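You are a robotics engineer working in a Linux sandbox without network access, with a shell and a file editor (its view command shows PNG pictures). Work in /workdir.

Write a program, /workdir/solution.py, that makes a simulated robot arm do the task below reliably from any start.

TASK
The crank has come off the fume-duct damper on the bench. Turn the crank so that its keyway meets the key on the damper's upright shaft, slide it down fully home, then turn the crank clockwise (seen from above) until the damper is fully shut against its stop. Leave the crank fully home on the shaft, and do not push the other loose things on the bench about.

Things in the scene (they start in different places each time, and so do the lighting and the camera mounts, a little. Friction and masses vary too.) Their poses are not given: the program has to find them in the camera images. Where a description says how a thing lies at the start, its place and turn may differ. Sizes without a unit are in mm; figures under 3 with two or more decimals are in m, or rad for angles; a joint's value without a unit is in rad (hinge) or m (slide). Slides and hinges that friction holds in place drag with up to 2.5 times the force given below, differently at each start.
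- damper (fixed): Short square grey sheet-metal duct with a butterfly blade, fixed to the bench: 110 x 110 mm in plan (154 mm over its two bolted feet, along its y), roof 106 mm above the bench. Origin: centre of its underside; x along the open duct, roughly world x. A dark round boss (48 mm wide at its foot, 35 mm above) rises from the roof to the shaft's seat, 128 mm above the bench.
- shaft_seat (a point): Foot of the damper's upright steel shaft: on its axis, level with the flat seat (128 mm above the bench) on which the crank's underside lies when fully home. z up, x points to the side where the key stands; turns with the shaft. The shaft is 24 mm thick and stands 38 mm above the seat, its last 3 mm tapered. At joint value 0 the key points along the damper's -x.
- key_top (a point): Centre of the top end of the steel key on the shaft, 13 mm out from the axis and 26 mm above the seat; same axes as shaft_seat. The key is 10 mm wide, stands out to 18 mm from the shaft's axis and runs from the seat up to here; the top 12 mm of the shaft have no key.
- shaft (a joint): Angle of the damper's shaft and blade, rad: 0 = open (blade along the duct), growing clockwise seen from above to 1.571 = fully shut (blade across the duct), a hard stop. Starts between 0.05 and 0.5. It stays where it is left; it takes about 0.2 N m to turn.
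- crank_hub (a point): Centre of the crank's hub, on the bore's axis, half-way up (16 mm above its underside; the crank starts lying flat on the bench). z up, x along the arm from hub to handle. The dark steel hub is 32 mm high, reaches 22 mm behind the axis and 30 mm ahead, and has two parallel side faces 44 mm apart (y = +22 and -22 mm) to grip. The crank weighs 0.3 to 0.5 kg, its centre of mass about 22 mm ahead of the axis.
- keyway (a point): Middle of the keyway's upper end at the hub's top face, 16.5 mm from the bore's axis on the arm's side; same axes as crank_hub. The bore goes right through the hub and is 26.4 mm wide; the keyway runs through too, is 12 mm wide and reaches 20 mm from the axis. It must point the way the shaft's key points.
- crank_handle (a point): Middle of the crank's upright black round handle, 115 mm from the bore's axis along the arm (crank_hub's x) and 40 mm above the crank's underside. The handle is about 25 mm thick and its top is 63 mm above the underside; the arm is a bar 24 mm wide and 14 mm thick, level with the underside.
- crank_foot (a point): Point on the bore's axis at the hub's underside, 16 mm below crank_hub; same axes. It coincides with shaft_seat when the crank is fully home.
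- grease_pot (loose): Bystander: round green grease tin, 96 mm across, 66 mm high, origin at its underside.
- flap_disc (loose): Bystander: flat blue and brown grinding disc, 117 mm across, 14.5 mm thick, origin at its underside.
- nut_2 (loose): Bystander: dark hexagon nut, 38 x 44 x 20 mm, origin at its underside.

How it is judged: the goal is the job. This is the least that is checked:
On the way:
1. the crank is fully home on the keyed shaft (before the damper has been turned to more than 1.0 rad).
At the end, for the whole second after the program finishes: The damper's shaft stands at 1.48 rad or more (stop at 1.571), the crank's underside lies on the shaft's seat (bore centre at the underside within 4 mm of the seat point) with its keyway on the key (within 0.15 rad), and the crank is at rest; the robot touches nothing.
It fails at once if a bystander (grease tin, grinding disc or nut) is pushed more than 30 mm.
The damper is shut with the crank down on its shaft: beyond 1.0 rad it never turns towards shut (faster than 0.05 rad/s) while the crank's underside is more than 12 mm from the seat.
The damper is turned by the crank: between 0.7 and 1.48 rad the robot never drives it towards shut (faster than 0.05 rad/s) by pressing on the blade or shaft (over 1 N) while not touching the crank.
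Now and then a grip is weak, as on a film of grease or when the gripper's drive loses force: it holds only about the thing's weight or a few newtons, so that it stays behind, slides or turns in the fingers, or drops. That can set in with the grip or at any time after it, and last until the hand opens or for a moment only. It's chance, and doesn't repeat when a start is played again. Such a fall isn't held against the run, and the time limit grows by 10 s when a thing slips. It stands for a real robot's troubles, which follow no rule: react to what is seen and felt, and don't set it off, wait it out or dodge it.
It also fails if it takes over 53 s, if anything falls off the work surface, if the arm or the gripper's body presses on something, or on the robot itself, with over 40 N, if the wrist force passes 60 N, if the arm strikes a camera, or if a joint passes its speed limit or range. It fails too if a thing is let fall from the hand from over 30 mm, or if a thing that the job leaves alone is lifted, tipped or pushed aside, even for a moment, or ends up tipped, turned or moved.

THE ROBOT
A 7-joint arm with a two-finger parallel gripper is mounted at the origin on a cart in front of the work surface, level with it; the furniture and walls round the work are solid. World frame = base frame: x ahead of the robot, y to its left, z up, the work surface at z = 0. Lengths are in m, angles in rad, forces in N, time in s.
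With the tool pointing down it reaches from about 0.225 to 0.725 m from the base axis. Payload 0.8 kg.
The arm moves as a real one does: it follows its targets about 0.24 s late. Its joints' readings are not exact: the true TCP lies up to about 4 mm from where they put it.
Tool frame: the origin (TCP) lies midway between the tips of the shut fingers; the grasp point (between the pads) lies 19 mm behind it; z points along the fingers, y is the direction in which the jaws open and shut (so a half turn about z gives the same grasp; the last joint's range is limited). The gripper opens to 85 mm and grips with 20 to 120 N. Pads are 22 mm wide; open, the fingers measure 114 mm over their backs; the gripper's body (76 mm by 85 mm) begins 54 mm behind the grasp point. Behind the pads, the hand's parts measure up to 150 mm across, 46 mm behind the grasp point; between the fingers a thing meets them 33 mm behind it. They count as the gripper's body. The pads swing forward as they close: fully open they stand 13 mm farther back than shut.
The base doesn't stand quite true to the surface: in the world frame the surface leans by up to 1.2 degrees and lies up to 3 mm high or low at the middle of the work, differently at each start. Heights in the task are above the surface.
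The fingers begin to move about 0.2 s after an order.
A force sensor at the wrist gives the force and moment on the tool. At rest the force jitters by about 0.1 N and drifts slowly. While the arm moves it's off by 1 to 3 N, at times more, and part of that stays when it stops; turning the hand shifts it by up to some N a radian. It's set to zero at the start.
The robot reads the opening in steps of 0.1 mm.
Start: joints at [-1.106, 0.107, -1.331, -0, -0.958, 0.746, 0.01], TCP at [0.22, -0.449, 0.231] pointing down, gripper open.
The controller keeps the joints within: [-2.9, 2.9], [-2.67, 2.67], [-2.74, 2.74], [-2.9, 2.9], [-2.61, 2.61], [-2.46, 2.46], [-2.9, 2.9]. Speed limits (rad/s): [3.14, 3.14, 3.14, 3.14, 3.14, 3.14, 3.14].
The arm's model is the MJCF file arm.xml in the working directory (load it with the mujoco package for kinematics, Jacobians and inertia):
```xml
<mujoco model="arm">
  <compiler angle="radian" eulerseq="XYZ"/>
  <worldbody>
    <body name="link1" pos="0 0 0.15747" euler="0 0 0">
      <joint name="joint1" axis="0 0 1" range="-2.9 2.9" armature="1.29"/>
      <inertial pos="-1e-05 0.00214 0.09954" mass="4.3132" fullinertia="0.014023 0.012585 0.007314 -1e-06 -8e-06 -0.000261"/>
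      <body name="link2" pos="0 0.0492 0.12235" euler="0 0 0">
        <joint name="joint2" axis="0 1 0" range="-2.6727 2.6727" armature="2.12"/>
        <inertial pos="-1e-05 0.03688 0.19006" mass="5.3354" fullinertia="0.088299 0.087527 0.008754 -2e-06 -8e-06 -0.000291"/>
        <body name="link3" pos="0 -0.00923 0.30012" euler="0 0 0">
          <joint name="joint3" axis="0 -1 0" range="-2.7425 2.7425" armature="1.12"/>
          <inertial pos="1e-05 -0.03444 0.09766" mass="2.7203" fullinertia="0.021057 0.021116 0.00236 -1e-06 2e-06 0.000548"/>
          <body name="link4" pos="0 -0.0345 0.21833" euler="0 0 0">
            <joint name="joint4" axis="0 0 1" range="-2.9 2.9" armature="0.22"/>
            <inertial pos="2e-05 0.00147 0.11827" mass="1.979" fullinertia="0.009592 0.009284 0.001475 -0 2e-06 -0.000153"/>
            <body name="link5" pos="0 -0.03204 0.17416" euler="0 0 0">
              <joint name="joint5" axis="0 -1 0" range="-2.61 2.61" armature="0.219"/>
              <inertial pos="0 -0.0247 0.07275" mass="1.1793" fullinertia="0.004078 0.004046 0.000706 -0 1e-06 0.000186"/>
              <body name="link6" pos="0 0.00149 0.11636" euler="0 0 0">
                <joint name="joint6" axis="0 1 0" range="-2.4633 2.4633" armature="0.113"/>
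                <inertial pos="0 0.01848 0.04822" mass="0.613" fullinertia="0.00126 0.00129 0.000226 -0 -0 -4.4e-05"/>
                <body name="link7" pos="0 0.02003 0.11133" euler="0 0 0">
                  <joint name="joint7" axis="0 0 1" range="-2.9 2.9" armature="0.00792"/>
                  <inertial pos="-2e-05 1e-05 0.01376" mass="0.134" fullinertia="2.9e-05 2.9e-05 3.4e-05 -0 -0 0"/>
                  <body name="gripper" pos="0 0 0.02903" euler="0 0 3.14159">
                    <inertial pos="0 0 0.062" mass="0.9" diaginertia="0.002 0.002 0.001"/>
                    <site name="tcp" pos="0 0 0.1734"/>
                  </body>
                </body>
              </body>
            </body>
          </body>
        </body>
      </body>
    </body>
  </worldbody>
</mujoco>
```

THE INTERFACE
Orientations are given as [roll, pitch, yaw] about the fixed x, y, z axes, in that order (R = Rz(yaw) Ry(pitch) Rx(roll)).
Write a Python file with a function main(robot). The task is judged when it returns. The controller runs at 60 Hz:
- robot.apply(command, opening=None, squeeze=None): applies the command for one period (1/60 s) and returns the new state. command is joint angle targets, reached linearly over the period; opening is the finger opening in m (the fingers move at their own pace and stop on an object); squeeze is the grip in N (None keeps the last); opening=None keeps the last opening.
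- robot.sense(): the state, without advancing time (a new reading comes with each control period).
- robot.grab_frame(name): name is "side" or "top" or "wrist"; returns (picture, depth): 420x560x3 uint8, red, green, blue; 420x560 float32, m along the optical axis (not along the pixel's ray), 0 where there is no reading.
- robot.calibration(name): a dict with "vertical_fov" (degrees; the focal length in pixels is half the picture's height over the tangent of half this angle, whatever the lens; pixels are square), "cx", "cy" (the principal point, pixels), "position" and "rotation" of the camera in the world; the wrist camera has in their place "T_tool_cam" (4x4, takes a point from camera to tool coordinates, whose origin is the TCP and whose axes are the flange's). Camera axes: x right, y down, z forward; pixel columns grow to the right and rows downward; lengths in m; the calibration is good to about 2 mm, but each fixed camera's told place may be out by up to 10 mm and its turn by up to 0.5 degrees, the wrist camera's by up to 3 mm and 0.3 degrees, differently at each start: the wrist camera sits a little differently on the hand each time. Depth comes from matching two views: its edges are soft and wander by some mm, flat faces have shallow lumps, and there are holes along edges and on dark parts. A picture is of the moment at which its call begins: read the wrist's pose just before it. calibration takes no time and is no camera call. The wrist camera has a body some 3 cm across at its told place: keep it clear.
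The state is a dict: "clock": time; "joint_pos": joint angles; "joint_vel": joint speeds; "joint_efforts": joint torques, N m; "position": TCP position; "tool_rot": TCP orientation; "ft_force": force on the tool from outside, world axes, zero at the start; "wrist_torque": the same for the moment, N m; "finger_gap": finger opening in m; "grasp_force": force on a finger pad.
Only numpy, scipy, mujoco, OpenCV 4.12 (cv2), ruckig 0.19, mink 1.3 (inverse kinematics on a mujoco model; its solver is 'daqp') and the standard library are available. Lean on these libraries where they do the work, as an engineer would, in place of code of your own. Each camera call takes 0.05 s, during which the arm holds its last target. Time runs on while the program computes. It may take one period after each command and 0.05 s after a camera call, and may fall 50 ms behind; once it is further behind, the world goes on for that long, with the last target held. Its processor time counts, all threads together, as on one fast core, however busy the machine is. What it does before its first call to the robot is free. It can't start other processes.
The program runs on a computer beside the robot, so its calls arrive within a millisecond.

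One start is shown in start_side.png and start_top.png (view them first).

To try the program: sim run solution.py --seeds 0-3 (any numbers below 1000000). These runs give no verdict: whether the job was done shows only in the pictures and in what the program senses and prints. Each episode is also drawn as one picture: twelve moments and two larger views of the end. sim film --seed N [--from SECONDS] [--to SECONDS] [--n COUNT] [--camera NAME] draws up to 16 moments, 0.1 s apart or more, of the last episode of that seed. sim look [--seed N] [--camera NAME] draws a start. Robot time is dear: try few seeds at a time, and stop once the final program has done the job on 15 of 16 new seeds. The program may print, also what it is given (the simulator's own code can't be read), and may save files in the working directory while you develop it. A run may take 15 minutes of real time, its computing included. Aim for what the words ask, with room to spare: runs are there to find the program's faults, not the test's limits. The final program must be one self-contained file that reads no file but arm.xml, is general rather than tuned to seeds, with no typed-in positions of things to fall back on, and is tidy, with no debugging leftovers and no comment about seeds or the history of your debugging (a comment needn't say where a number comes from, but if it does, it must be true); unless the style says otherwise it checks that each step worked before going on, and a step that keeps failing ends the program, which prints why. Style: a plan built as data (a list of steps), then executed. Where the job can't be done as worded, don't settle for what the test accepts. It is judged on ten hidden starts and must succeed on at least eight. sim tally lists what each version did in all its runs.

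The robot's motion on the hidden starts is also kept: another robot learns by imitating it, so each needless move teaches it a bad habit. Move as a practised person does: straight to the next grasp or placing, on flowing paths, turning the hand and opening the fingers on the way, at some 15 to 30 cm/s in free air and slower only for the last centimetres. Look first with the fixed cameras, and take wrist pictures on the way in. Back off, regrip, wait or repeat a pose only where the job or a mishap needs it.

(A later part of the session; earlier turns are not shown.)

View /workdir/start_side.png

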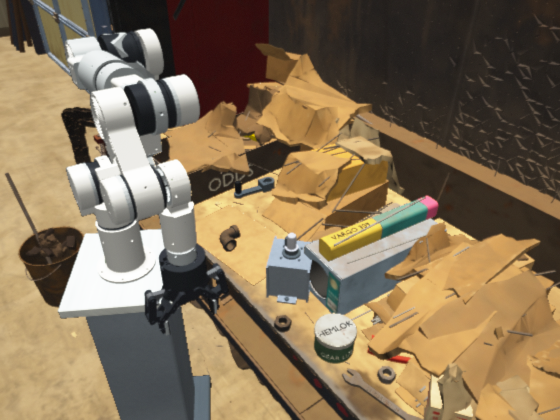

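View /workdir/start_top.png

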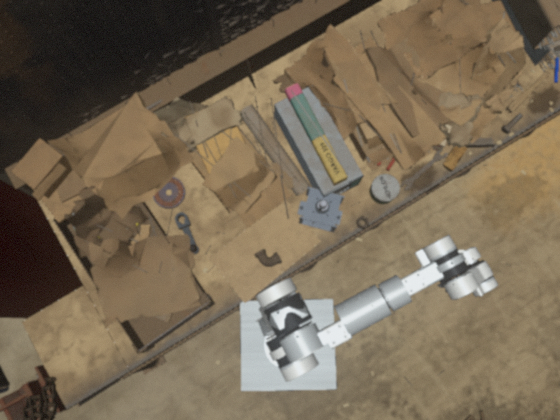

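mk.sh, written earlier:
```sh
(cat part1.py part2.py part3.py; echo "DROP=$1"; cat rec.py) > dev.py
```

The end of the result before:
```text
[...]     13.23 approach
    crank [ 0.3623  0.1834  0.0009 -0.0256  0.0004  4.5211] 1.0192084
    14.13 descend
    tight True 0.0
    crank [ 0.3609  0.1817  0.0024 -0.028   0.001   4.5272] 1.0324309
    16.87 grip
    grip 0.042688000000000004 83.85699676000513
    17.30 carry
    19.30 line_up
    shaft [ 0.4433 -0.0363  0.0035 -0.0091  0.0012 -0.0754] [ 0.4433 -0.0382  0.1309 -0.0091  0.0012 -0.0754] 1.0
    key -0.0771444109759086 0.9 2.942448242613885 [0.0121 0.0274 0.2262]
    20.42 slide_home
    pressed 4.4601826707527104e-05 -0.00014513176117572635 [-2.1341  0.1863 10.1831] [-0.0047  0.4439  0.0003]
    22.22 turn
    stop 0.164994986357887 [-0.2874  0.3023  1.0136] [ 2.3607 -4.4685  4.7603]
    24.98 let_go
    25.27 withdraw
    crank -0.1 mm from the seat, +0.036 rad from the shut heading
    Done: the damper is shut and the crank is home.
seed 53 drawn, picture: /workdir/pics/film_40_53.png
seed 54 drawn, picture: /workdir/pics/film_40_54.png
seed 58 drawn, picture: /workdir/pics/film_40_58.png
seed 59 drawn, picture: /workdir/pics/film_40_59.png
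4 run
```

```bash
cd /workdir; cat > t8.py <<'E'
from t3 import *
W=np.zeros((900,900,3),np.uint8); sc=2000
def px(P): return ((0.55-P[...,1])*sc).astype(int),((0.62-P[...,0])*sc).astype(int)
rects=[]
for f in sorted(glob.glob('data/run*')):
    tag=f[9:13]; d=pickle.load(open(f,'rb')); P=pics(tag)
    for p in P[1:]:
        if p.eye[2]>1 or p.eye[1]<.15: continue
        c=p.cloud(2); c=c[(c[:,2]>.07)&(c[:,2]<.09)]; u,v=px(c); k=(u>=0)&(v>=0)&(u<900)&(v<900); W[v[k],u[k]]=np.minimum(W[v[k],u[k]].astype(int)+60,255)
    for q,o,st in d['log']:
        if st['clock']<7 and st['position'][2]<.04:
            y=st['tool_rot'][2]; rects.append((tag,place(np.r_[st['position'],0,0,y],np.array([[.018,.073,0],[-.018,.073,0],[-.018,-.073,0],[.018,-.073,0]])))); break
n=np.array([-.55,.835])
for tag,r in rects:
    u,v=px(r); cv2.polylines(W,[np.c_[u,v].astype(np.int32)],True,(0,0,255) if tag=='6710' else (0,200,0))
cv2.imwrite('pics/a.png',W)
E
python t8.py; python show.py 8864 11.7 12.2 2
```

View /workdir/pics/a.png

```text
11.71 [437.28 388.11  87.20] cmd- [ -0.49  -0.24 -14.53] yaw 0.809 j7 -0.096 e0.002 F [ 4.59  4.82 -0.09] M [ 0.14 -0.14 -0.01] gap 64.0 0
11.74 [437.19 388.05  85.08] cmd- [ -0.42  -0.13 -14.41] yaw 0.809 j7 -0.095 e0.001 F [ 4.86  4.88 -0.13] M [ 0.14 -0.14 -0.01] gap 64.0 0
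11.78 [437.13 388.00  82.99] cmd- [ -0.39  -0.04 -14.31] yaw 0.808 j7 -0.095 e0.001 F [ 4.16  4.08 -0.42] M [ 0.14 -0.15 -0.01] gap 64.0 0
11.81 [437.09 387.99  80.93] cmd- [ -0.37   0.01 -14.25] yaw 0.808 j7 -0.095 e0.001 F [5.06 4.88 0.55] M [ 0.18 -0.12  0.01] gap 64.0 0
11.84 [436.96 388.50  80.19] cmd- [ -0.27  -0.45 -15.51] yaw 0.810 j7 -0.097 e0.003 F [ 2.59  3.23 10.37] M [0.37 0.58 0.16] gap 64.0 5
11.88 [437.12 388.55  80.34] cmd- [ -0.46  -0.46 -17.66] yaw 0.810 j7 -0.097 e0.003 F [ 2.96  1.93 10.15] M [0.15 0.53 0.16] gap 64.0 4
11.91 [437.19 388.76  80.10] cmd- [-0.06 -0.13  0.14] yaw 0.812 j7 -0.100 e0.002 F [ 2.28 -0.39 18.43] M [0.12 0.94 0.29] gap 64.0 8
11.94 [437.22 388.86  79.90] cmd- [-0.09 -0.22  0.42] yaw 0.813 j7 -0.101 e0.003 F [ 0.40 -0.76 22.03] M [0.26 1.34 0.35] gap 64.0 10
11.97 [437.27 388.96  79.81] cmd- [-0.14 -0.32  0.82] yaw 0.815 j7 -0.103 e0.005 F [ 0.17 -1.44 24.78] M [0.22 1.52 0.39] gap 64.0 11
12.01 [437.28 389.01  79.83] cmd- [-0.15 -0.37  1.50] yaw 0.815 j7 -0.103 e0.005 F [ 0.60 -1.92 24.62] M [0.13 1.46 0.40] gap 64.0 11
12.04 [437.28 389.01  79.86] cmd- [-0.15 -0.37  2.71] yaw 0.815 j7 -0.103 e0.005 F [ 0.64 -1.28 22.93] M [0.15 1.37 0.38] gap 64.0 10
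12.07 [437.28 388.97  79.94] cmd- [-0.15 -0.33  4.51] yaw 0.815 j7 -0.103 e0.005 F [ 0.69 -0.67 19.42] M [0.14 1.21 0.33] gap 64.0 9
12.11 [437.28 388.91  80.05] cmd- [-0.15 -0.28  6.92] yaw 0.814 j7 -0.102 e0.004 F [ 1.40  0.10 16.29] M [0.09 0.96 0.29] gap 64.0 7
12.14 [437.24 388.84  80.18] cmd- [-0.11 -0.20  9.97] yaw 0.813 j7 -0.101 e0.004 F [ 1.91  0.98 12.35] M [0.09 0.71 0.23] gap 64.0 6
12.18 [437.20 388.75  80.31] cmd- [-0.07 -0.11 13.65] yaw 0.812 j7 -0.100 e0.003 F [2.69 1.95 9.16] M [0.11 0.49 0.16] gap 64.0 4
```

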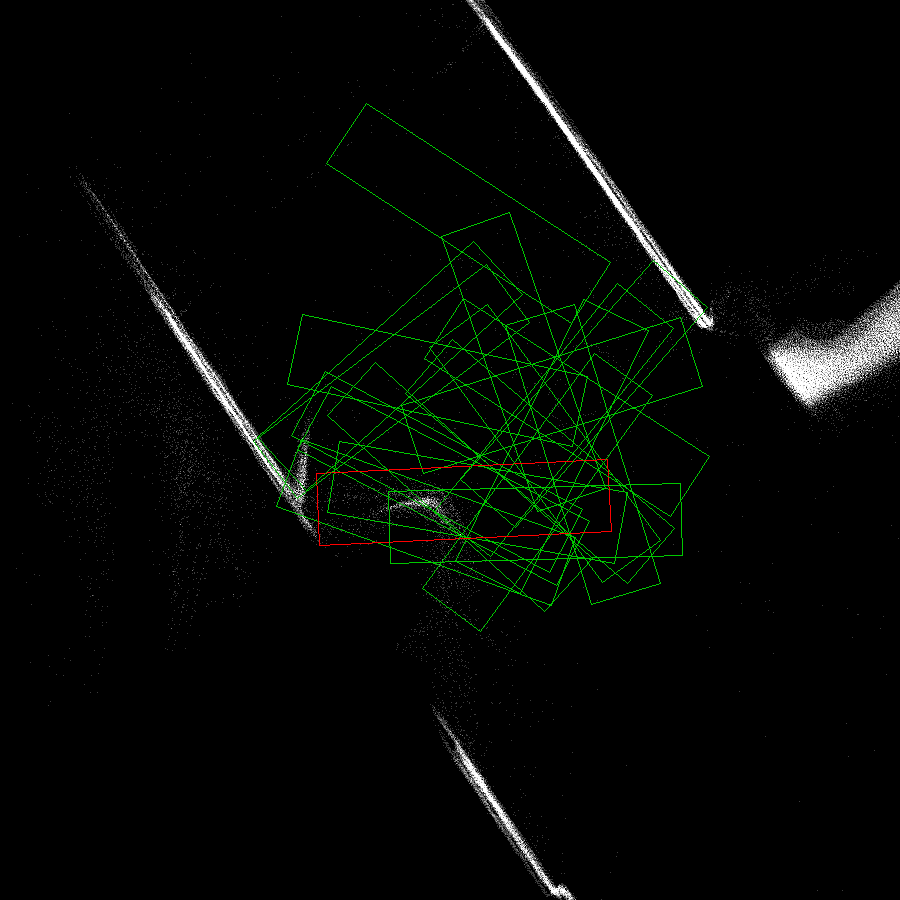

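```bash
cd /workdir; python - <<'E'
s=open('part3.py').read()
def sub(a,b,new):
    global s
    i=s.index(a); j=s.index(b,i); s=s[:i]+new+s[j:]
sub('    def choose_sidestep','    def hand_for','''    def judge_room(self, picture):
        """Beside a wall, or under something that may hide one, go down slowly and off centre.

        Closing the fingers then draws the crank out to the middle of the hand.
        """
        hand = offset(self.crank, GRIP_X)
        x, y, z = ((picture.cloud(2) - hand[:3]) @ matrix(hand)[:3, :3]).T
        walls = y[(z > 0.07) & (z < 0.095) & (abs(x) < 0.03)]
        reach = 0.08 if self.bumped else 0.04
        left, right = (np.mean(self.clutter.under(hand, footprint(0.02, 0.02, y=side * reach)) > hand[2] + 0.07)
                       + (np.sum(abs(walls - side * 0.06) < 0.022) > 10) for side in (1, -1))
        print('room', left, right, np.sort(abs(walls))[10:11])  #DEV
        one_sided = abs(right - left) > (0.0 if self.bumped else 0.5)
        self.sidestep = SIDESTEP * np.sign(right - left) if one_sided else 0.0
        self.tight = self.bumped or max(left, right) > 0.2 or np.sum(abs(walls) < 0.09) > 10

''')
s=s.replace("        self.sidestep = 0.0\n        self.bumped = False\n","        self.sidestep = 0.0\n        self.tight = self.bumped = False\n")
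s=s.replace('''        self.sidestep = self.choose_sidestep()
        arm.opening = WIDE_OPEN if self.sidestep else OPEN
''','''        self.sidestep, self.tight, arm.opening = 0.0, False, OPEN
''')
s=s.replace('''        if not self.sight_crank(arm.picture(), 0.04,''','''        picture = arm.picture()
        if not self.sight_crank(picture, 0.04,''')
s=s.replace('''        arm.move(raised(self.grip_pose(), arm.goal[2]), ramp=0.25)
''','''        if not self.on_shaft:
            self.judge_room(picture)
        arm.opening = WIDE_OPEN if self.sidestep else OPEN
        arm.move(raised(self.grip_pose(), arm.goal[2]), ramp=0.25)
''')
sub("        tight = not self.on_shaft","\n\n        def aim","""        slow_from, slow = (0.09, 0.055) if self.tight else (0.035, 0.07)
        print('tight', self.tight, self.sidestep)  #DEV""")
open('part3.py','w').write(s)
E
cat > inj.py <<'E'

_mode=None
_ss=Job.sight_shaft; _sh=Job.sight_held; _tn=Job.turn; _pd=Job.press_down
_n=Counter()
def _sight_shaft(self,p):
    r=_ss(self,p); _n['s']+=1
    if _n['s']==1:
        if _mode==0: self.seat[5]+=0.13
        if _mode==1: self.seat[5]-=0.13
        if _mode==2: self.seat[:2]+=(0.004,-0.004)
    return r
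def _sight_held(self,p):
    _n['h']+=1
    if _mode==3 and _n['h']==2: raise StepFailed('askew','injected')
    _sh(self,p)
def _feel(self):
    _n['f']+=1
    if _mode==4 and self.on_shaft and not _n['x'] and self.past_shut(self.held_crank(self.arm.pose)[5])>-0.7:
        _n['x']=1; raise StepFailed('lost','injected')
    if _mode==5 and not _n['x'] and self.lift()<0.03 and distance(self.arm.pose,self.seat)<.03:
        _n['x']=1; raise StepFailed('lost','injected')
    _fg(self)
_fg=Job.feel_grip
Job.sight_shaft=_sight_shaft; Job.sight_held=_sight_held; Job.feel_grip=_feel
E
for m in 0 1 2 3 4 5; do sh mk.sh False; (cat dev.py inj.py; echo "_mode=$m") > dev$m.py; echo MODE $m; sim run dev$m.py --seeds $((60+m)) | grep -v -e inhand -e refine -e 'by arm' -e held -e above -e DROP -e drawn | sed 's/Sighting(score=np.float32//g; s/pose=array//g'; done
```

```text
MODE 0
seed 60: ran (22.05 s, 0.2 s of it while the program computed)
  peaks (forces smoothed over 0.04 s; joint_speed as a share of its limit): {'wrist_N': 13.89, 'joint_speed': 0.68}
  printed:
    TAG 7753
    0.00 survey
    0.02 approach
    crank [ 0.3829  0.2701  0.0009 -0.0114 -0.0061  1.3073] 0.8864525
    room 1.0 0.0 [0.0518]
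    3.11 descend
    tight True -0.015
    crank [ 0.3813  0.2695  0.0002 -0.007  -0.004   1.3042] 1.0106567
    5.91 grip
    grip 0.043384 84.8264640312118
    6.46 carry
    8.59 line_up
    shaft [ 0.4418 -0.0143  0.002   0.0027 -0.0005  0.2443] [ 0.443  -0.017   0.1293  0.0027 -0.0005  0.2443] 1.0
    key 0.2891912146990273 0.925 3.00478386828882 [-0.0019  0.0348  0.2307]
    9.78 slide_home
    pressed 0.024223196090275775 0.024352343631160844 [-2.9504  0.8486 11.5209] [0.0778 0.558  0.0123]
    12.5 s, slide_home: the keyway did not find the key
    12.49 back_off
    13.84 line_up
    shaft [ 0.446  -0.0158  0.002   0.0031 -0.0019  0.2892] [ 0.4433 -0.0172  0.1291  0.0031 -0.0019  0.2892] 1.0
    key 0.28806768665381427 0.7625 2.9796603402436075 [ 0.0061 -0.0063  0.2266]
    14.93 slide_home
    pressed -0.0004250318803892192 -0.0007505251846189054 [-2.1132  0.1024  9.7062] [0.0177 0.2544 0.004 ]
    16.74 turn
    stop 0.18579098510033454 [0.0544 0.5799 1.0076] [-8.1212 -3.9437  5.9778]
    19.32 let_go
    19.61 withdraw
       onshaft [ 0.4433 -0.0172  0.1297  0.0031 -0.0019  1.8976] [ 0.4394 -0.0172  0.1288  0.0031 -0.0019  1.816 ] 0.5434782608695652
    crank -0.3 mm from the seat, +0.043 rad from the shut heading
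    Done: the damper is shut and the crank is home.
1 run
MODE 1
seed 61: ran (18.1 s, 0.18 s of it while the program computed)
  peaks (forces smoothed over 0.04 s; joint_speed as a share of its limit): {'wrist_N': 8.34, 'joint_speed': 0.43}
  printed:
    TAG 5552
    0.00 survey
    0.02 approach
    crank [ 0.3957  0.248  -0.0009 -0.0005 -0.01    0.2974] 0.85130936
    room 1.0 0.0 [0.0807]
    3.25 descend
    tight True -0.015
    crank [ 0.3953  0.2494 -0.0019 -0.0026 -0.0078  0.3014] 0.96295047
    6.02 grip
    grip 0.04408 81.57167593570193
    6.57 carry
    9.85 line_up
    shaft [ 0.4351 -0.0464 -0.      0.0057 -0.0066  0.1745] [ 0.4348 -0.0478  0.1262  0.0057 -0.0066  0.1745] 0.975
    key 0.11825641095817285 0.725 3.057849064547966 [0.0083 0.0281 0.2513]
    10.97 slide_home
    pressed -0.000772447827055614 -0.0012316449882807529 [-2.8848 -2.7177  9.5733] [-0.1907  0.4197  0.0449]
    12.82 turn
    stop 0.17391986000929283 [-0.2233 -0.4523  1.0282] [ 6.043  -6.5744  1.462 ]
    15.40 let_go
    15.67 withdraw
       onshaft [ 0.4348 -0.0478  0.127   0.0057 -0.0066  1.6014] [ 0.4375 -0.0473  0.1257  0.0057 -0.0066  1.6656] 0.6086956521739131
    crank -0.5 mm from the seat, +0.023 rad from the shut heading
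    Done: the damper is shut and the crank is home.
1 run
MODE 2
seed 62: ran (17.72 s, 0.52 s of it while the program computed)
  peaks (forces smoothed over 0.04 s; joint_speed as a share of its limit): {'wrist_N': 41.99, 'joint_speed': 0.28}
  printed:
    TAG 6589
    0.00 survey
    0.02 approach
    crank [ 0.4482  0.394  -0.0038 -0.0167 -0.0042  3.838 ] 1.044945
    room 0.0 1.0 [0.0505]
    3.48 descend
    tight True 0.015
    crank [ 0.448   0.3949 -0.0043 -0.0047 -0.0045  3.8206] 0.97805965
    5.2 s, descend: the hand met something on its way down
    5.22 let_go
    5.22 find_again
    again [(0.92347693), ([ 0.4467,  0.3953, -0.0032, -0.0096, -0.0008,  3.8397]), side=0), (0.23075154), ([ 0.3901,  0.319 , -0.0025, -0.0096, -0.0008,  0.6981]), side=1), (0.253232), ([ 0.4725,  0.3208, -0.0025, -0.0096, -0.0008,  2.2689]), side=-1)]
    6.26 approach
    crank [ 0.4479  0.3948 -0.0043 -0.0102 -0.001   3.8182] 0.98603874
    room 0.0 1.28 [0.0513]
    7.17 descend
    tight True 0.015
    crank [ 0.4479  0.3947 -0.0044 -0.0068 -0.0051  3.8182] 1.0279125
    9.0 s, descend: the hand met something on its way down
    8.97 let_go
    8.97 find_again
    again [(0.91541857), ([ 0.4466,  0.3951, -0.0032, -0.0099, -0.0016,  3.8397]), side=0), (0.22950773), ([ 0.4233,  0.3157, -0.0024, -0.0099, -0.0016,  1.0472]), side=1), (0.24398342), ([ 0.4724,  0.3207, -0.0024, -0.0099, -0.0016,  2.2689]), side=-1)]
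    10.00 approach
    crank [ 0.4478  0.3947 -0.0044 -0.0106 -0.0014  3.815 ] 0.9938003
    room 0.0 1.28 [0.0514]
    10.89 descend
    tight True 0.015
    crank [ 0.4479  0.3947 -0.0045 -0.0075 -0.005   3.8277] 1.0303872
    12.7 s, descend: the hand met something on its way down
    12.69 let_go
    12.69 find_again
    again [(0.9387464), ([ 0.4469,  0.3951, -0.0032, -0.0101, -0.0015,  3.8397]), side=0), (0.2334438), ([ 0.4005,  0.3487, -0.0028, -0.0101, -0.0015,  0.8727]), side=1), (0.2638756), ([ 0.4728,  0.3207, -0.0024, -0.0101, -0.0015,  2.2689]), side=-1)]
    13.72 approach
    crank [ 0.4479  0.3948 -0.0045 -0.0101 -0.0017  3.8222] 0.98242164
    room 0.0 1.28 [0.0511]
    14.62 descend
    tight True 0.015
    crank [ 0.4479  0.3948 -0.0044 -0.0068 -0.0051  3.8214] 1.0327911
    16.4 s, descend: the hand met something on its way down
    Giving up: descend failed 4 times.
1 run
MODE 3
seed 63: ran (30.22 s, 0.35 s of it while the program computed)
  peaks (forces smoothed over 0.04 s; joint_speed as a share of its limit): {'wrist_N': 7.62, 'joint_speed': 0.33}
  printed:
    TAG 9668
    0.00 survey
    0.02 approach
    crank [ 0.4251  0.3779  0.0042 -0.0027  0.0084  4.5211] 1.0568552
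    room 0.0 1.32 [0.0447]
    3.33 descend
    tight True 0.015
    crank [0.4247 0.379  0.0027 0.0169 0.0172 4.5251] 1.0242778
    6.10 grip
    grip 0.043384 82.80159291254677
    6.65 carry
    8.83 line_up
    9.2 s, line_up: injected
    9.15 put_back
    13.62 let_go
    13.90 find_again
    again [(0.89292103), ([0.4436, 0.3734, 0.004 , 0.0183, 0.0165, 4.3633]), side=0), (0.2836109), ([0.4218, 0.3132, 0.0033, 0.0183, 0.0165, 1.3963]), side=1), (0.27579275), ([0.4877, 0.3377, 0.0027, 0.0183, 0.0165, 2.9671]), side=-1)]
    15.22 approach
    crank [0.4394 0.3749 0.0027 0.0191 0.0153 4.4206] 0.97746456
    room 0.0 1.04 [0.0661]
    16.11 descend
    tight True 0.015
    crank [0.4396 0.3746 0.0026 0.0182 0.0132 4.4192] 0.9800074
    18.96 grip
    grip 0.043384 84.50899810814008
    19.52 carry
    21.71 line_up
    shaft [ 0.4432 -0.0122  0.005  -0.0005  0.0115  0.0698] [ 0.4437 -0.0137  0.1322 -0.0005  0.0115  0.0698] 1.0
    key -0.000806397473542842 0.8875 3.0027862561162504 [0.0285 0.0392 0.2374]
    22.93 slide_home
    pressed -0.0004917060344708166 -0.0007941527114185276 [-1.2362 -0.0678  9.0074] [ 0.0906  0.2078 -0.0176]
    24.74 turn
    stop 0.15445000730530545 [-0.4691 -0.281   1.0738] [ 1.2689 -4.464   2.5253]
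    27.48 let_go
    27.76 withdraw
       onshaft [ 0.4437 -0.0137  0.1331 -0.0005  0.0115  1.4669] [ 0.4451 -0.0134  0.1318 -0.0005  0.0115  1.5157] 0.6304347826086957
    crank -0.4 mm from the seat, +0.054 rad from the shut heading
    Done: the damper is shut and the crank is home.
1 run
MODE 4
seed 64: ran (20.96 s, 0.12 s of it while the program computed)
  peaks (forces smoothed over 0.04 s; joint_speed as a share of its limit): {'wrist_N': 11.63, 'joint_speed': 0.48}
  printed:
    TAG 4021
    0.00 survey
    0.02 approach
    crank [ 0.5069  0.2949 -0.0055 -0.0056  0.0192  2.3838] 0.71756727
    room 0.0 0.0 []
    3.29 descend
    tight False 0.0
    crank [ 0.5043  0.2949 -0.0073 -0.0043  0.0212  2.3596] 0.94715583
    5.42 grip
    grip 0.042804 83.96311861462891
    5.84 carry
    8.07 line_up
    shaft [ 0.4284 -0.027  -0.0034  0.0027  0.0262  0.0349] [ 0.4316 -0.0291  0.1242  0.0027  0.0262  0.0349] 1.0
    key -0.01022893467831441 0.875 3.0573637189114793 [0.0288 0.0291 0.2612]
    9.22 slide_home
    pressed 0.0005389501122318591 0.00029419710761183215 [-2.0664  0.1603 10.6823] [-0.0898  0.2459 -0.0089]
    11.01 turn
    12.3 s, turn: injected
    12.26 let_go
    12.54 find_again
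       onshaft [ 0.4316 -0.0291  0.1259  0.0027  0.0262  2.2545] [ 0.4323 -0.0293  0.1247  0.0027  0.0262  2.2662] 0.6521739130434783
    13.56 approach
       onshaft [ 0.4316 -0.0291  0.126   0.0027  0.0262  2.2545] [ 0.4323 -0.0294  0.1247  0.0027  0.0262  2.2498] 0.6413043478260869
    14.32 descend
    tight False 0.0
    15.93 grip
    grip 0.042804 83.6379460862372
    16.36 carry
    16.36 line_up
    16.36 slide_home
    16.36 turn
    stop 0.14286336313565817 [0.3448 0.2322 1.0349] [-0.8947 -0.7367  6.1355]
    18.29 let_go
    18.57 withdraw
       onshaft [ 0.4316 -0.0291  0.1258  0.0027  0.0262  1.4517] [ 0.4323 -0.0301  0.1243  0.0027  0.0262  1.4993] 0.6304347826086957
    crank +0.1 mm from the seat, +0.061 rad from the shut heading
    Done: the damper is shut and the crank is home.
1 run
MODE 5
seed 65: ran (19.97 s, 0.19 s of it while the program computed)
  peaks (forces smoothed over 0.04 s; joint_speed as a share of its limit): {'wrist_N': 10.66, 'joint_speed': 0.32}
  printed:
    TAG 9750
    0.00 survey
    0.02 approach
    crank [ 0.4921  0.3227  0.0005 -0.006   0.0035  3.7668] 0.8766187
    room 0.0 0.0 [0.0835]
    3.29 descend
    tight True 0.0
    crank [ 0.4905  0.3219 -0.0012  0.0016 -0.0004  3.7692] 1.0185871
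    6.28 grip
    grip 0.042572 85.9090688964352
    6.69 carry
    9.03 line_up
    shaft [ 0.4298 -0.0848  0.0033 -0.0047  0.0021 -0.1745] [ 0.4301 -0.0859  0.13   -0.0047  0.0021 -0.1745] 0.975
    key -0.17142148503765567 0.85 2.512171168552137 [0.0299 0.0332 0.2488]
    10.12 slide_home
    10.9 s, slide_home: injected
    10.88 let_go
    11.16 find_again
       onshaft [ 0.4301 -0.0859  0.1313 -0.0047  0.0021  2.5122] [ 0.4299 -0.0847  0.13   -0.0047  0.0021  2.5451] 0.6739130434782609
    12.18 approach
       onshaft [ 0.4301 -0.0859  0.1313 -0.0047  0.0021  2.4773] [ 0.4301 -0.0849  0.13   -0.0047  0.0021  2.5377] 0.5978260869565217
    12.94 descend
    tight False 0.0
    14.54 grip
    grip 0.042572 84.3162630396182
    14.96 carry
    14.96 line_up
    14.96 slide_home
    14.96 turn
    stop 0.12759194342494773 [ 0.3251 -0.0266  1.0739] [-0.3037  2.0654  3.9136]
    17.26 let_go
    17.54 withdraw
       onshaft [ 0.4301 -0.0859  0.1311 -0.0047  0.0021  1.3603] [ 0.4318 -0.0856  0.1298 -0.0047  0.0021  1.3419] 0.5869565217391305
    crank -0.2 mm from the seat, +0.058 rad from the shut heading
    Done: the damper is shut and the crank is home.
1 run
```

```bash
cd /workdir; python - <<'E'
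s=open('part3.py').read()
def sub(a,b,new):
    global s
    i=s.index(a); j=s.index(b,i); s=s[:i]+new+s[j:]
sub('    def judge_room','    def hand_for','''    def judge_room(self, picture):
        """See whether the hand's knuckles fit beside the hub.

        Close to a wall, or under something that may hide one, the hand goes down slowly and
        off centre; closing the fingers then draws the crank to the middle of the hand.
        """
        hand = offset(self.crank, GRIP_X)
        x, y, z = ((picture.cloud(2) - hand[:3]) @ matrix(hand)[:3, :3]).T
        walls = y[(z > 0.042) & (z < 0.065) & (abs(x) < 0.015) & (abs(y) > 0.028)]
        room, cover, height = {}, {}, {}
        for side in (1, -1):
            gaps = np.sort(walls[walls * side > 0] * side)
            room[side] = gaps[3] if len(gaps) > 8 else np.inf
            cover[side] = np.mean(self.clutter.under(hand, footprint(0.02, 0.02, y=side * 0.04)) > hand[2] + 0.07)
            height[side] = np.mean(self.clutter.under(hand, footprint(0.02, 0.02, y=side * 0.06)))
        side = self.near_side = min((1, -1), key=lambda s: (min(room[s], 0.09), -height[s]))
        print('room', room, cover, side)  #DEV
        if self.bumped or room[side] < KNUCKLE - SIDESTEP + 0.003:
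            raise StepFailed("cramped", "there is no room for the hand beside the hub")
        if room[side] < KNUCKLE or cover[side] - cover[-side] > 0.5:
            self.sidestep = -side * SIDESTEP
        self.tight = room[side] < KNUCKLE + 0.01 or max(cover.values()) > 0.2

''')
s=s.replace("HOME = 0.0025","KNUCKLE = 0.074  # half the hand's greatest width\nHOME = 0.0025")
s=s.replace("        self.sidestep = 0.0\n        self.tight","        self.near_side = 0  # the side of the crank on which there is less room\n        self.sidestep = 0.0\n        self.tight")
sub('    def tip_upright','        """Roll a toppled','''    def draw_out(self):
        """Take the hub by its ends, with the hand's narrow side to the wall, and swing it clear."""
        arm, side = self.arm, self.near_side

        def by_ends(crank, height=0.0):
            return reachable(offset(crank, x=(HUB_FRONT - HUB_HALF) / 2, z=ARM_TOP + 0.001 + height, turn=side * np.pi / 2))

        self.bumped, arm.opening = False, OPEN + 0.008
        self.travel(by_ends(self.crank, 0.13), FINGERS)
        arm.run(early=0.2)
        arm.move(by_ends(self.crank, 0.075), speed=0.2, ramp=0.3)
        arm.run(early=0.2)
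        self.lower_to(by_ends(self.crank), 0.055)
        arm.opening, arm.squeeze = 0.0, SQUEEZE / 2
        arm.wait(0.9, lambda: arm.state["grasp_force"] > 0.3 * SQUEEZE)
        print('ends', arm.gap)  #DEV
        self.crank = offset(offset(self.crank, x=HANDLE_X, turn=side * 0.26), x=-HANDLE_X)
        arm.move(by_ends(self.crank, 0.002), speed=0.07, ramp=0.25)
        arm.run(early=0.0)
        arm.opening = OPEN + 0.008
        arm.wait(0.8, lambda: arm.gap > OPEN)

    def tip_upright(self):
''')
sub('''        def blocked():
            return np.linalg.norm(arm.force) > 11''','''        aim(slow_from, speed=0.2)''','')
sub('''        arm.tare()
        aim(0.0''','    def grip(self)','''        self.lower_to(self.grip_pose(), slow)

''')
s=s.replace('''    # ---- what the cam''','''    def lower_to(self, goal, speed):
        """The last of the way down, stopping at a touch."""
        arm = self.arm
        arm.tare()
        arm.move(goal, speed=speed, ramp=0.25)
        if arm.run(lambda: np.linalg.norm(arm.force) > 9, early=-0.05):
            arm.halt()
            arm.base[2] += 0.01
            self.bumped = True
            raise StepFailed("lost", "the hand met something on its way down")

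    # ---- what the cam''')
s=s.replace('''    "unseen":''','''    "cramped": ([Job.draw_out], Job.approach),
    "unseen":''')
s=s.replace("for end in (0.14, -0.14):","for end in (0.22, -0.22):").replace("np.sign(end - angle) * 0.25 * PERIOD","np.sign(end - angle) * 0.3 * PERIOD")
open('part3.py','w').write(s)
E
cat > r.sh <<'E'
sim run $1 --seeds $2 | grep -v -e inhand -e refine -e 'by arm' -e held -e above -e 'DROP False' -e drawn -e onshaft -e '^    shaft' -e '^    crank \[' | sed 's/Sighting(score=np.float32//g; s/pose=array//g; s/np.float64//g'
E
sh mk.sh False; sh r.sh dev.py 62,63,54,55; (cat dev.py inj.py; echo "_mode=0") > dev0.py; sh r.sh dev0.py 60
```

```text
seed 62: ran (35.62 s, 0.2 s of it while the program computed)
  peaks (forces smoothed over 0.04 s; joint_speed as a share of its limit): {'wrist_N': 9.72, 'joint_speed': 0.51}
  printed:
    TAG 6589
    0.00 survey
    0.02 approach
    room {1: (0.16314522875733972), -1: (0.051771204974959954)} {1: (0.0), -1: (0.0)} -1
    3.5 s, approach: there is no room for the hand beside the hub
    3.47 draw_out
    ends 0.050576
    8.25 approach
    room {1: (0.13944816984715977), -1: (0.03427238137672641)} {1: (0.0), -1: (0.0)} -1
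    10.0 s, approach: there is no room for the hand beside the hub
    10.02 draw_out
    ends 0.050692
    14.77 approach
    room {1: (0.12040680261206779), -1: (0.053970913873738605)} {1: (0.0), -1: (0.0)} -1
    16.5 s, approach: there is no room for the hand beside the hub
    16.53 draw_out
    ends 0.050692
    21.30 approach
    room {1: (0.11077317942599477), -1: (0.1435585361280545)} {1: (0.0), -1: (0.0)} -1
    23.07 descend
    tight False 0.0
    24.87 grip
    grip 0.042572 84.28752763895318
    25.30 carry
    27.43 line_up
    key -0.1341875514072679 0.8625 2.653405102182525 [0.0228 0.0338 0.2304]
    28.53 slide_home
    pressed 1.9460013507804907e-05 -0.00018574820480538046 [-1.5713  1.2771  9.4809] [-0.0407  0.3241 -0.0344]
    30.33 turn
    stop 0.16426073134900143 [ 0.2939 -0.3371  1.0046] [2.8195 5.5225 2.2307]
    32.88 let_go
    33.17 withdraw
    crank +0.1 mm from the seat, +0.025 rad from the shut heading
    Done: the damper is shut and the crank is home.
seed 63: ran (17.15 s, 0.18 s of it while the program computed)
  peaks (forces smoothed over 0.04 s; joint_speed as a share of its limit): {'wrist_N': 8.55, 'joint_speed': 0.32}
  printed:
    TAG 9668
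    0.00 survey
    0.02 approach
    room {1: (0.19946427794016303), -1: inf} {1: (0.0), -1: (0.28)} -1
    3.32 descend
    tight True 0.0
    6.08 grip
    grip 0.042572 88.46780431922525
    6.50 carry
    8.70 line_up
    key -0.0010752991763203538 0.875 3.002517354413473 [0.0264 0.0402 0.2334]
    9.88 slide_home
    pressed -0.0004793292832219048 -0.0006752335006215415 [-1.5531 -0.134   9.5931] [0.0779 0.1616 0.0094]
    11.72 turn
    stop 0.15953923608350706 [-0.5462 -0.3085  1.0341] [ 0.6913 -4.0653  2.8518]
    14.45 let_go
    14.73 withdraw
    crank -0.5 mm from the seat, +0.035 rad from the shut heading
    Done: the damper is shut and the crank is home.
seed 54: ran (23.95 s, 0.18 s of it while the program computed)
  peaks (forces smoothed over 0.04 s; joint_speed as a share of its limit): {'wrist_N': 8.01, 'joint_speed': 0.51}
  printed:
    TAG 8864
    0.00 survey
    0.02 approach
    room {1: (0.13886829423568414), -1: (0.04878624982259113)} {1: (0.0), -1: (0.0)} -1
    3.3 s, approach: there is no room for the hand beside the hub
    3.33 draw_out
    ends 0.050692
    8.08 approach
    room {1: (0.11394753940474671), -1: (0.06354274434264523)} {1: (0.0), -1: (0.0)} -1
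    9.85 descend
    tight True 0.015
    12.62 grip
    grip 0.0435 82.4375852342564
    13.17 carry
    15.73 line_up
    key 0.2662088725945413 0.8 2.9818015261843343 [0.0212 0.0563 0.2655]
    16.97 slide_home
    pressed -0.0005929507413665117 -0.0007874845016844212 [-1.6756 -0.0403  9.0706] [ 0.0247  0.3241 -0.0201]
    18.78 turn
    stop 0.15564920184046693 [-0.3248  0.0883  1.0833] [-3.3131 -1.5501  1.7089]
    21.23 let_go
    21.52 withdraw
    crank +1.0 mm from the seat, +0.042 rad from the shut heading
    Done: the damper is shut and the crank is home.
seed 55: ran (18.33 s, 0.13 s of it while the program computed)
  peaks (forces smoothed over 0.04 s; joint_speed as a share of its limit): {'wrist_N': 8.61, 'joint_speed': 0.43}
  printed:
    TAG 6710
    0.00 survey
    0.02 approach
    room {1: inf, -1: inf} {1: (0.6), -1: (0.0)} 1
    3.23 descend
    tight True -0.015
    6.00 grip
    grip 0.0435 82.51928361423779
    6.55 carry
    9.98 line_up
    key -0.16547068593085248 0.925 2.7101219676589405 [0.0053 0.0245 0.2473]
    11.17 slide_home
    pressed -0.00034475872536845337 -0.0005437417221260954 [-1.3473 -0.4879  9.2564] [0.099  0.1972 0.012 ]
    13.00 turn
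    stop 0.17673057644203505 [-0.3834  0.3991  1.0298] [-6.3241 -3.7113  3.6785]
    15.67 let_go
    15.95 withdraw
    crank -0.1 mm from the seat, +0.040 rad from the shut heading
    Done: the damper is shut and the crank is home.
4 run
seed 60: ran (21.43 s, 0.18 s of it while the program computed)
  peaks (forces smoothed over 0.04 s; joint_speed as a share of its limit): {'wrist_N': 13.01, 'joint_speed': 0.68}
  printed:
    TAG 7753
    0.00 survey
    0.02 approach
    room {1: (0.1383373399004359), -1: inf} {1: (0.0), -1: (0.0)} 1
    3.10 descend
    tight False 0.0
    4.93 grip
    grip 0.042572 84.00885050185025
    5.35 carry
    7.50 line_up
    key 0.2873338205218396 0.9375 3.010926474111633 [-0.0017  0.0347  0.2305]
    8.70 slide_home
    pressed 0.02446860596867713 0.024546033152878732 [-1.6595  0.4853  9.9235] [0.1198 0.4814 0.0134]
    11.9 s, slide_home: the keyway did not find the key
    11.90 back_off
    13.27 line_up
    key 0.28535433251808956 0.85 2.9689469861078823 [ 0.0046 -0.001   0.2273]
    14.35 slide_home
    pressed -0.0005177119533041341 -0.0007089312864108077 [-2.3005 -0.3774  9.4365] [-0.0003  0.2151  0.0057]
    16.17 turn
    stop 0.17881542139032813 [0.1065 0.5332 1.0648] [-8.7288 -5.2756  5.4433]
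    18.72 let_go
    19.00 withdraw
    crank -0.4 mm from the seat, +0.040 rad from the shut heading
    Done: the damper is shut and the crank is home.
1 run
```

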